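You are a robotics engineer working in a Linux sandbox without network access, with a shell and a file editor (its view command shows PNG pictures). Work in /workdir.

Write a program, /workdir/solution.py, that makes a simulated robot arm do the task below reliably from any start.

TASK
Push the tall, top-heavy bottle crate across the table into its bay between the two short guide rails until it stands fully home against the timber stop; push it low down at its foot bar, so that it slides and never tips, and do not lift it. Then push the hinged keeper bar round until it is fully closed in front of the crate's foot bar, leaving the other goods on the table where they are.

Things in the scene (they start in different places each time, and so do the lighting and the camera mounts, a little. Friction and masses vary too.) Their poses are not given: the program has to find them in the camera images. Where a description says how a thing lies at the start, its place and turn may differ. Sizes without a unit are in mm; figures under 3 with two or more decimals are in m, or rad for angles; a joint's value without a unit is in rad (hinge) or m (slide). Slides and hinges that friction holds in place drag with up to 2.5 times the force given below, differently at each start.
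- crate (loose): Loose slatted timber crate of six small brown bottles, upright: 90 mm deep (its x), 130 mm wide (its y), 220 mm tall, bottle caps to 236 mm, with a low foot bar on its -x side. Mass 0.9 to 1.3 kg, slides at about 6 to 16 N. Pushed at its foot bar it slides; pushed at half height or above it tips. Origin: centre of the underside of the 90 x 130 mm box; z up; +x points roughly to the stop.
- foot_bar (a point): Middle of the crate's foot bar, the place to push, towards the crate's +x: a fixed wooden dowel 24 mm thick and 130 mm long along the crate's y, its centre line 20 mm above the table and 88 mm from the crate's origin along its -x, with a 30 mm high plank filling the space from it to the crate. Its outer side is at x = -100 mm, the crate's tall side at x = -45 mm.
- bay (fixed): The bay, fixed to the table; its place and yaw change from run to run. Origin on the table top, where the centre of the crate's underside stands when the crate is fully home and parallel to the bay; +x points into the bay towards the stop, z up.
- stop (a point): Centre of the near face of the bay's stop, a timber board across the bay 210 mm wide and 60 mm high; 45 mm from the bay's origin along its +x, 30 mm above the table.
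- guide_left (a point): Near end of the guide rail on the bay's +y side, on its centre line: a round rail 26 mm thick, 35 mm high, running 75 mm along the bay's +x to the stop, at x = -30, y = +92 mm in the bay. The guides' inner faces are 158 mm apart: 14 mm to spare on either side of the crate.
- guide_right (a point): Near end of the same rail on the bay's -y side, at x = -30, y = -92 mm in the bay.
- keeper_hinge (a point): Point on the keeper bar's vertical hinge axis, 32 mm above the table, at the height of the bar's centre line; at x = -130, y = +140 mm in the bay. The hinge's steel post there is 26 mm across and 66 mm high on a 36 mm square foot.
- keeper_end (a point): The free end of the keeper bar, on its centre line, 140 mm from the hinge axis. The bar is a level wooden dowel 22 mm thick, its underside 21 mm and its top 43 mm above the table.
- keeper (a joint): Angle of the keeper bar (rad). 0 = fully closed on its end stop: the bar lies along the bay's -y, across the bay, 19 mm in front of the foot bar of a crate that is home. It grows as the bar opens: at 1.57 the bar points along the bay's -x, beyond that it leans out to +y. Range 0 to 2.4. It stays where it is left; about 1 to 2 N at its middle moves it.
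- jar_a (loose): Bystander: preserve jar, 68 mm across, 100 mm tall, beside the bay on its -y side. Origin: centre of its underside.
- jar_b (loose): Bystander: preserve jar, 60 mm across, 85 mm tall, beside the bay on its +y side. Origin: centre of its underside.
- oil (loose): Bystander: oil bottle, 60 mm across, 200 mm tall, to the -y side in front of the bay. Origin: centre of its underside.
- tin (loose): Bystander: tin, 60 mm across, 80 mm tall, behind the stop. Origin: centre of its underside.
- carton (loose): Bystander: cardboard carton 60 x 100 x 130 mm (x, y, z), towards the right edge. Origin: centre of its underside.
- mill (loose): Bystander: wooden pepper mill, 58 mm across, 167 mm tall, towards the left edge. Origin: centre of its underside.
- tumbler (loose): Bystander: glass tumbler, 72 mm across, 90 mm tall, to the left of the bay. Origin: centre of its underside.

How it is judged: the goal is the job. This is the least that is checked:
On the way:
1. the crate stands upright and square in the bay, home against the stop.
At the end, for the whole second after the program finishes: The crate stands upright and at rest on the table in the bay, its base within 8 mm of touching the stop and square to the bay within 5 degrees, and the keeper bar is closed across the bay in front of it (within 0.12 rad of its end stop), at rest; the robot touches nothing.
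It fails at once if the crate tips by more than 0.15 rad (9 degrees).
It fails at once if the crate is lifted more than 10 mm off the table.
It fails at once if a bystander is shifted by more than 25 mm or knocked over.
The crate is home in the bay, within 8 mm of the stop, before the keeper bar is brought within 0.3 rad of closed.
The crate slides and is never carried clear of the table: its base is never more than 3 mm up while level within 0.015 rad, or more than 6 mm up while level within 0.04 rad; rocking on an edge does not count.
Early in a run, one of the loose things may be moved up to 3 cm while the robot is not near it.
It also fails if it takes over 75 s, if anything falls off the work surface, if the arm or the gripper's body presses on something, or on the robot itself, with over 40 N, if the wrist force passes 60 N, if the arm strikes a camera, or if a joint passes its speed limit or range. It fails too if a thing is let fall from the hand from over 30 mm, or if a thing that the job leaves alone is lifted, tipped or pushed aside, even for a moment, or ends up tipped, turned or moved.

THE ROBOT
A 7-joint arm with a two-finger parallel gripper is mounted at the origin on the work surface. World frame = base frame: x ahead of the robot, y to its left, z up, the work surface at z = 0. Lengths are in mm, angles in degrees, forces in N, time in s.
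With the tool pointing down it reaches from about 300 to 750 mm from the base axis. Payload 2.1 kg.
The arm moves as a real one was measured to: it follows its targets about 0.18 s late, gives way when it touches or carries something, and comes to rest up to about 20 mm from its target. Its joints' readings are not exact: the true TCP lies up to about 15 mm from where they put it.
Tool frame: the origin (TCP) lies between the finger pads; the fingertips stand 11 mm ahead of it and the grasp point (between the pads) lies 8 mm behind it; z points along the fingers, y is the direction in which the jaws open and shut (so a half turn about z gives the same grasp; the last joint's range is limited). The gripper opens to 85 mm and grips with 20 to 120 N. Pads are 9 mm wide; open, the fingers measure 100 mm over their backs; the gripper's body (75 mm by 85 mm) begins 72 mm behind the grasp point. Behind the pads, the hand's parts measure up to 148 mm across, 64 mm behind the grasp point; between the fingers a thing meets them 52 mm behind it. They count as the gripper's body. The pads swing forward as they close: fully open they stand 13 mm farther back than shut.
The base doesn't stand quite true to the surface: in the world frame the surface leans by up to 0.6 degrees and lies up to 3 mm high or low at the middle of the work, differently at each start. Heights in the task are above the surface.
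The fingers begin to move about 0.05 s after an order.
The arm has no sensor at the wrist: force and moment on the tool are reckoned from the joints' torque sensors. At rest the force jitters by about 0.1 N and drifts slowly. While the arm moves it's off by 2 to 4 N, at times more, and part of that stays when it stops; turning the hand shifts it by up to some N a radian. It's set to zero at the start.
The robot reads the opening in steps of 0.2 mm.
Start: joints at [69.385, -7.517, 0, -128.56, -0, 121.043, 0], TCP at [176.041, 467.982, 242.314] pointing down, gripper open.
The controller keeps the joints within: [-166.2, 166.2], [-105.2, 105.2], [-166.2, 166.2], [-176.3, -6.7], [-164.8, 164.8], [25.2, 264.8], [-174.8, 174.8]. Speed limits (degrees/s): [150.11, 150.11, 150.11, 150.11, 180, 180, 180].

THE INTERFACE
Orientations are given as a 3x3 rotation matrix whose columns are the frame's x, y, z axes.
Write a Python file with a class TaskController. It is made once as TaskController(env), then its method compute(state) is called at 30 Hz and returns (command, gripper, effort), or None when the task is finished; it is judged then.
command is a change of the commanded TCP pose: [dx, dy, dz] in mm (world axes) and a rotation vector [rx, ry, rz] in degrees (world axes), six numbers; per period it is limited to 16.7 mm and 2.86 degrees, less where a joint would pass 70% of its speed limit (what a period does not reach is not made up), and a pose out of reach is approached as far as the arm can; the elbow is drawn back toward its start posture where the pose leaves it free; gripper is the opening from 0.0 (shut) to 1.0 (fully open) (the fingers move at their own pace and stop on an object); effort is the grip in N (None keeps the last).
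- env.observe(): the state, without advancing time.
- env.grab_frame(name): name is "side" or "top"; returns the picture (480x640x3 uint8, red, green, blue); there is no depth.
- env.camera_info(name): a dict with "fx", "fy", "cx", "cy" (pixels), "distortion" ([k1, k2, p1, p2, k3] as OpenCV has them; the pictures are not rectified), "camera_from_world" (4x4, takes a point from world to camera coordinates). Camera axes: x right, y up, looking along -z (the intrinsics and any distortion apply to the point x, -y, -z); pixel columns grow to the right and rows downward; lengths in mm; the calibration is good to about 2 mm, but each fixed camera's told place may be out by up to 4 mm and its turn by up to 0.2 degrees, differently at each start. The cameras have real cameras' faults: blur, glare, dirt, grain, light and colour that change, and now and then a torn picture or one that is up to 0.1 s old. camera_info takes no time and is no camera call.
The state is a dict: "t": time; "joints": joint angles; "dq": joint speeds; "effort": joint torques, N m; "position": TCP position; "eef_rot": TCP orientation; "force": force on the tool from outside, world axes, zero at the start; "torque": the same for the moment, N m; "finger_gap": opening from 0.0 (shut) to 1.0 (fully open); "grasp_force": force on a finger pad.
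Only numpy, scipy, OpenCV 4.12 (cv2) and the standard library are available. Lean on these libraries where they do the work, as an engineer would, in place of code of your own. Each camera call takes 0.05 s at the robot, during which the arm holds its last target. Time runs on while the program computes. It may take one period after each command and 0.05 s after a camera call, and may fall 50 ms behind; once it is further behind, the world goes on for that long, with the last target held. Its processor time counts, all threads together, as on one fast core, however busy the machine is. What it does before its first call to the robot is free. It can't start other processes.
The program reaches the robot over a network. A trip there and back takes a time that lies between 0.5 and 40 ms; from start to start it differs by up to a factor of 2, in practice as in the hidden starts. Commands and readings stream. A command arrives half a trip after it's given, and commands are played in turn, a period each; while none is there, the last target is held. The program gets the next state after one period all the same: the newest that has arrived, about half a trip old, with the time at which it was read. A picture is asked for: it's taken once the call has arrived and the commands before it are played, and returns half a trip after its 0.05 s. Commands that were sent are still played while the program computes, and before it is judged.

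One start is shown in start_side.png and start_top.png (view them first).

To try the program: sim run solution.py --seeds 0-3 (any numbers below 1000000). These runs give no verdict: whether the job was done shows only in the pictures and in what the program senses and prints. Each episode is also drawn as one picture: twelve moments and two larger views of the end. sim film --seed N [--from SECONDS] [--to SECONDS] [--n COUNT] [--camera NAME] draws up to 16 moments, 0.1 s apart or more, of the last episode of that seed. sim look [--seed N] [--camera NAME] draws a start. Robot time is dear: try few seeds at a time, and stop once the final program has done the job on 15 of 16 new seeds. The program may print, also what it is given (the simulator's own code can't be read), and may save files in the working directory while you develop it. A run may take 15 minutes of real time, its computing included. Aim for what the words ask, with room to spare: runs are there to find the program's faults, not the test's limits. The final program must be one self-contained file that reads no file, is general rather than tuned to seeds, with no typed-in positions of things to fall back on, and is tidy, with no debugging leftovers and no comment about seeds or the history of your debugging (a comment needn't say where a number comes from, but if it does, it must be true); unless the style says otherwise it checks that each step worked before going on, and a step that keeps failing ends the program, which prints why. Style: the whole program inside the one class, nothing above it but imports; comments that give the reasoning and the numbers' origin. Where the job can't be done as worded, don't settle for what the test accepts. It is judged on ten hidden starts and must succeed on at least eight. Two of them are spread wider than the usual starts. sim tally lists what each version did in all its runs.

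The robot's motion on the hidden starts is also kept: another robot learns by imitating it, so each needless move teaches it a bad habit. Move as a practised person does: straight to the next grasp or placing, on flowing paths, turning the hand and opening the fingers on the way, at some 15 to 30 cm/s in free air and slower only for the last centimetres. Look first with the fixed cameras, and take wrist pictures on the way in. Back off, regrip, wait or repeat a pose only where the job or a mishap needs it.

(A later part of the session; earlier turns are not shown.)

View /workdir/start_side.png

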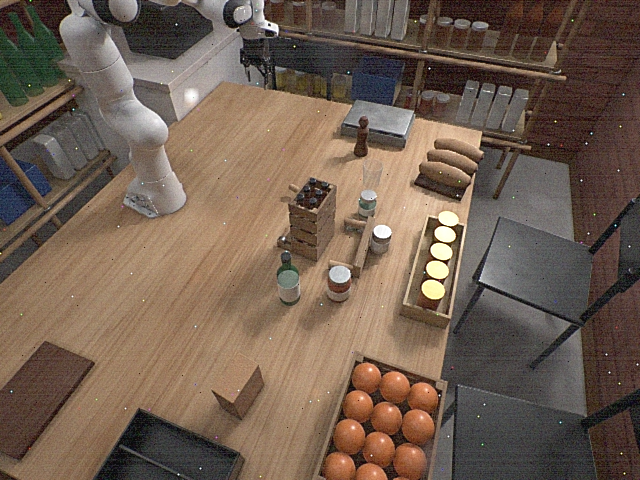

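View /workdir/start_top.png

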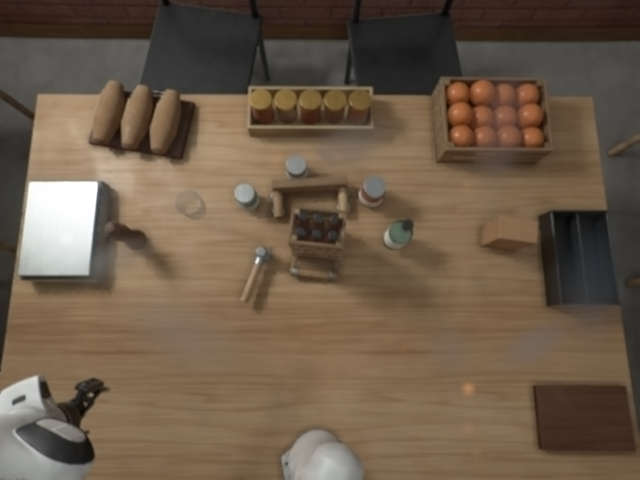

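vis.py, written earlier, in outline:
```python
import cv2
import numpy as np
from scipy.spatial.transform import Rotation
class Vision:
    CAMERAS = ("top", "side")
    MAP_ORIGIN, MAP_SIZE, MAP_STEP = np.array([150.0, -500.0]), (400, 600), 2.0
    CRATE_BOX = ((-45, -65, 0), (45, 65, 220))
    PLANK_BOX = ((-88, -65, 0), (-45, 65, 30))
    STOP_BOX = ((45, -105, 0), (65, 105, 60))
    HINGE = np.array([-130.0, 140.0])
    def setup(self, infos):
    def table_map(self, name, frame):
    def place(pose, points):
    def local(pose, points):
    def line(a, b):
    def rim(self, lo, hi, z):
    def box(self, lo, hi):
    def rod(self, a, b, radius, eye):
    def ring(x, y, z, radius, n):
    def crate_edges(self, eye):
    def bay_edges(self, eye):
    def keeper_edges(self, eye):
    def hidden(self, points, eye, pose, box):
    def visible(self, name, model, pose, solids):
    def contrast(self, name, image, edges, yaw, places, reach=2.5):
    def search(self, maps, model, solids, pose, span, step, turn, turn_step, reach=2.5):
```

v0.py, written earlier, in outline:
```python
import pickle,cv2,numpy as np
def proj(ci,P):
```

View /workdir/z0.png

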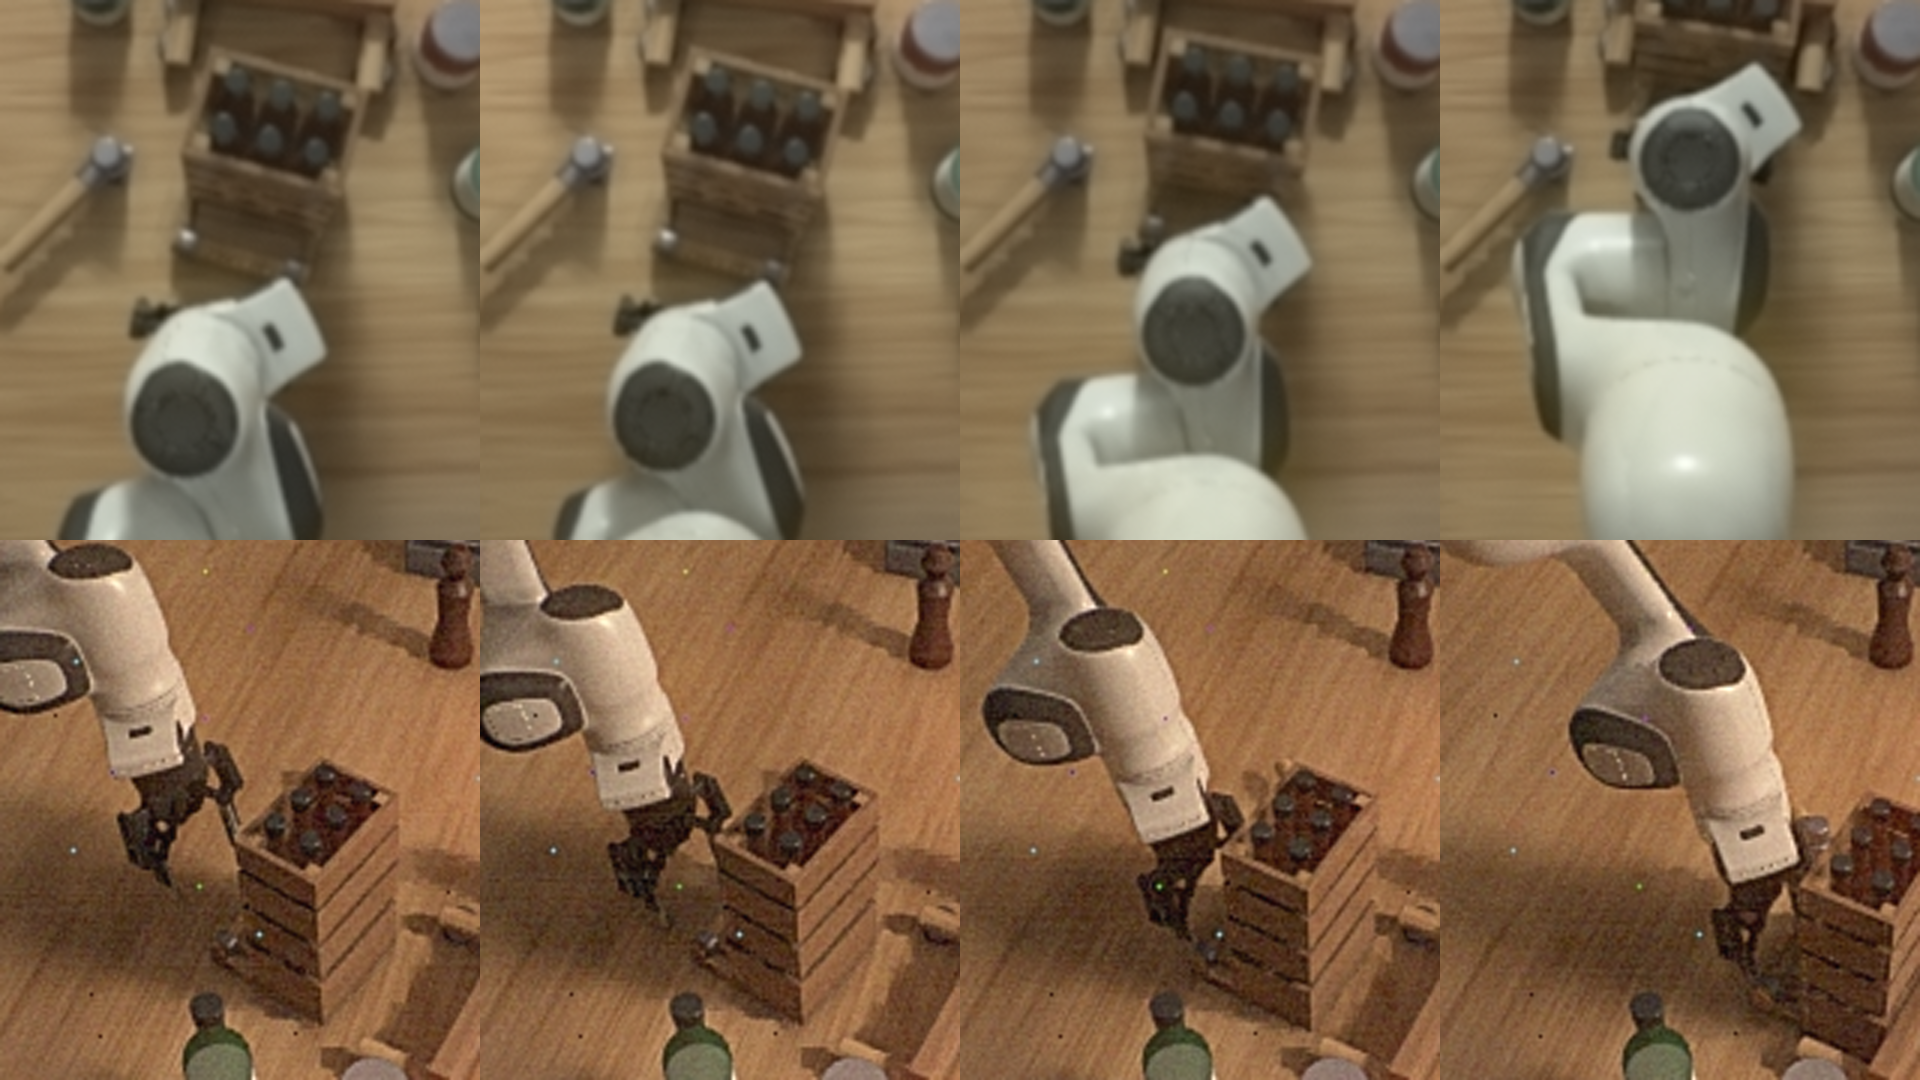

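```bash
cd /workdir; cat > a2.py <<'E'
import glob,pickle,numpy as np,cv2
from vis import *
from v0 import D,ortho
np.set_printoptions(precision=1,suppress=True,linewidth=200)
for j,f in enumerate(sorted(glob.glob('data/e*.pkl'))):
    d=pickle.load(open(f,'rb'));V=Vision();V.setup(d['info']);b=d['b'];c=d['c'];bs=None
    sol=lambda c:[(c,V.CRATE_BOX),(c,V.PLANK_BOX)]
    for st,tag,fr in d['pics']:
        m={n:V.table_map(n,fr[n]) for n in fr};c,_=V.spot_crate(m)
        if bs is None:
            bs={n:V.search({n:m[n]},V.bay_edges,sol(c)+[(b,V.STOP_BOX)],b,8,1,4,.5)[0] for n in m};print(b,np.degrees([b[2],bs['top'][2],bs['side'][2]]),bs)
        c,z=V.search(m,V.crate_edges,sol(c),c,16,4,12,3,3.5);o=[]
        for n in m:
            cc=V.search({n:m[n]},V.crate_edges,sol(c),c,8,1,4,.5)[0]
            o+=[n,V.local(bs[n],cc[:2]),np.degrees([cc[2]])]
        print(tag,*o,'hand',np.degrees([np.arctan2(st['eef_rot'][0,1],-st['eef_rot'][1,1])]))
R=pickle.load(open('R.pkl','rb'));mn=[];A=[0,0];B=[0,0]
for d,(cs,bs,k) in zip(D,R):
    o=ortho(d['top'][0],d['info']['top'],bs['top'],np.arange(200,-350,-1.2),np.arange(600,-350,-1.2),0).astype('f4');o/=cv2.GaussianBlur(o,(0,0),80);mn.append(o)
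    for i,n in enumerate(('top','side')):
        o=ortho(d[n][0],d['info'][n],bs[n],np.arange(120,-200,-.7),np.arange(200,-140,-.7),25).astype('f4');A[i]=A[i]+o/o.mean()*130/16
        o=ortho(d[n][0],d['info'][n],cs[n],np.arange(120,-200,-.7),np.arange(200,-140,-.7),20).astype('f4');B[i]=B[i]+o/o.mean()*130/16
    print([[int(np.percentile(np.abs(d[n][i].astype(int)-d[n][i-1]).mean((1,2)),98)) for i in range(3)] for n in ('top','side')],end='')
cv2.imwrite('z.png',np.clip(np.min(mn,0)[...,::-1]*200,0,255).astype('u1'))
cv2.imwrite('z1.png',np.clip(np.hstack(A+B)[...,::-1],0,255).astype('u1'))
E
python3 a2.py
```

View /workdir/z.png

View /workdir/z1.png

```text
[692.  -86.   -0.2] [ -9.   -9.5 -10. ] {'top': array([690. , -86. ,  -0.2]), 'side': array([693. , -86. ,  -0.2])}
 top [-114.1   -2.9] [-16.5] side [-116.7   -6.4] [-17.5] hand [69.4]
wait top [-114.1   -2.9] [-16.5] side [-116.7   -6.4] [-17.5] hand [-17.4]
down top [-114.1   -2.9] [-16.5] side [-116.7   -6.4] [-17.] hand [-17.3]
up top [-114.1   -2.9] [-16.5] side [-116.7   -6.4] [-17.5] hand [-18.6]
push top [-114.1   -2.9] [-16.5] side [-116.7   -6.4] [-17.5] hand [-18.5]
push top [-114.1   -2.9] [-16.5] side [-116.7   -6.4] [-17.5] hand [-18.5]
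push top [-112.9   -3.7] [-16.5] side [-115.7   -6.2] [-18.5] hand [-18.3]
push top [-95.2  -0.7] [-12.] side [-95.   -2.5] [-12.5] hand [-10.8]
push top [-72.5   3.1] [-11.5] side [-68.2   1.2] [-12.] hand [-9.8]
push top [-45.5   5.6] [-11.5] side [-46.2   3. ] [-11.5] hand [-9.6]
push top [-19.2   5.9] [-11.5] side [-15.8   3.3] [-12.] hand [-9.6]
push top [-0.   6.1] [-10.5] side [-2.7  3.6] [-11.5] hand [-9.6]
push top [-0.   6.1] [-10.] side [-1.5  2.8] [-11.] hand [-9.4]
back top [-0.   6.1] [-10.5] side [-1.5  2.8] [-11.] hand [-9.2]
[649.  -13.    0.1] [3. 2. 2.] {'top': array([646., -13.,   0.]), 'side': array([651., -11.,   0.])}
 top [-138.2   -3.2] [-6.5] side [-137.3   -7.2] [-6.] hand [69.4]
wait top [-138.2   -3.2] [-6.] side [-137.3   -7.2] [-6.] hand [-5.4]
down top [-138.2   -3.2] [-6.] side [-137.3   -7.2] [-6.] hand [-5.4]
up top [-138.2   -3.2] [-6.] side [-137.3   -7.2] [-5.5] hand [-6.5]
push top [-138.2   -3.2] [-6.] side [-137.3   -7.2] [-5.5] hand [-6.4]
push top [-138.2   -3.2] [-6.] side [-137.3   -7.2] [-5.5] hand [-6.5]
push top [-136.2   -4.2] [-7.] side [-134.4   -8.3] [-7.] hand [-6.2]
push top [-112.1   -2.1] [-0.5] side [-109.3   -7.2] [-0.5] hand [1.]
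push top [-87.9   4.1] [0.] side [-83.1  -0.1] [0.5] hand [2.]
push top [-59.8   7.1] [0.] side [-56.9   3. ] [0.5] hand [2.2]
push top [-33.7   8.2] [0.] side [-31.9   4.1] [0.5] hand [2.3]
push top [-8.7  9.3] [1.] side [-6.9  4.2] [0.5] hand [2.3]
push top [-1.7  9.1] [1.] side [-2.8  5.1] [1.] hand [2.6]
push top [-1.7  9.1] [2.] side [-2.8  5.1] [1.] hand [2.7]
back top [-1.7  9.1] [1.] side [-2.8  5.1] [1.5] hand [2.6]
[[0, 1, 1], [5, 6, 5]][[0, 0, 0], [2, 2, 2]][[6, 3, 7], [2, 2, 2]][[1, 1, 1], [2, 2, 2]][[8, 10, 8], [7, 8, 7]][[0, 0, 0], [3, 3, 3]][[7, 7, 10], [12, 14, 15]][[1, 11, 11], [2, 2, 2]][[5, 5, 6], [1, 2, 2]][[1, 1, 1], [5, 5, 5]][[42, 46, 49], [40, 45, 41]][[1, 2, 0], [13, 13, 14]][[2, 1, 2], [17, 20, 18]][[3, 2, 2], [2, 2, 2]][[1, 1, 0], [2, 4, 4]][[29, 28, 27], [4, 3, 4]]
```

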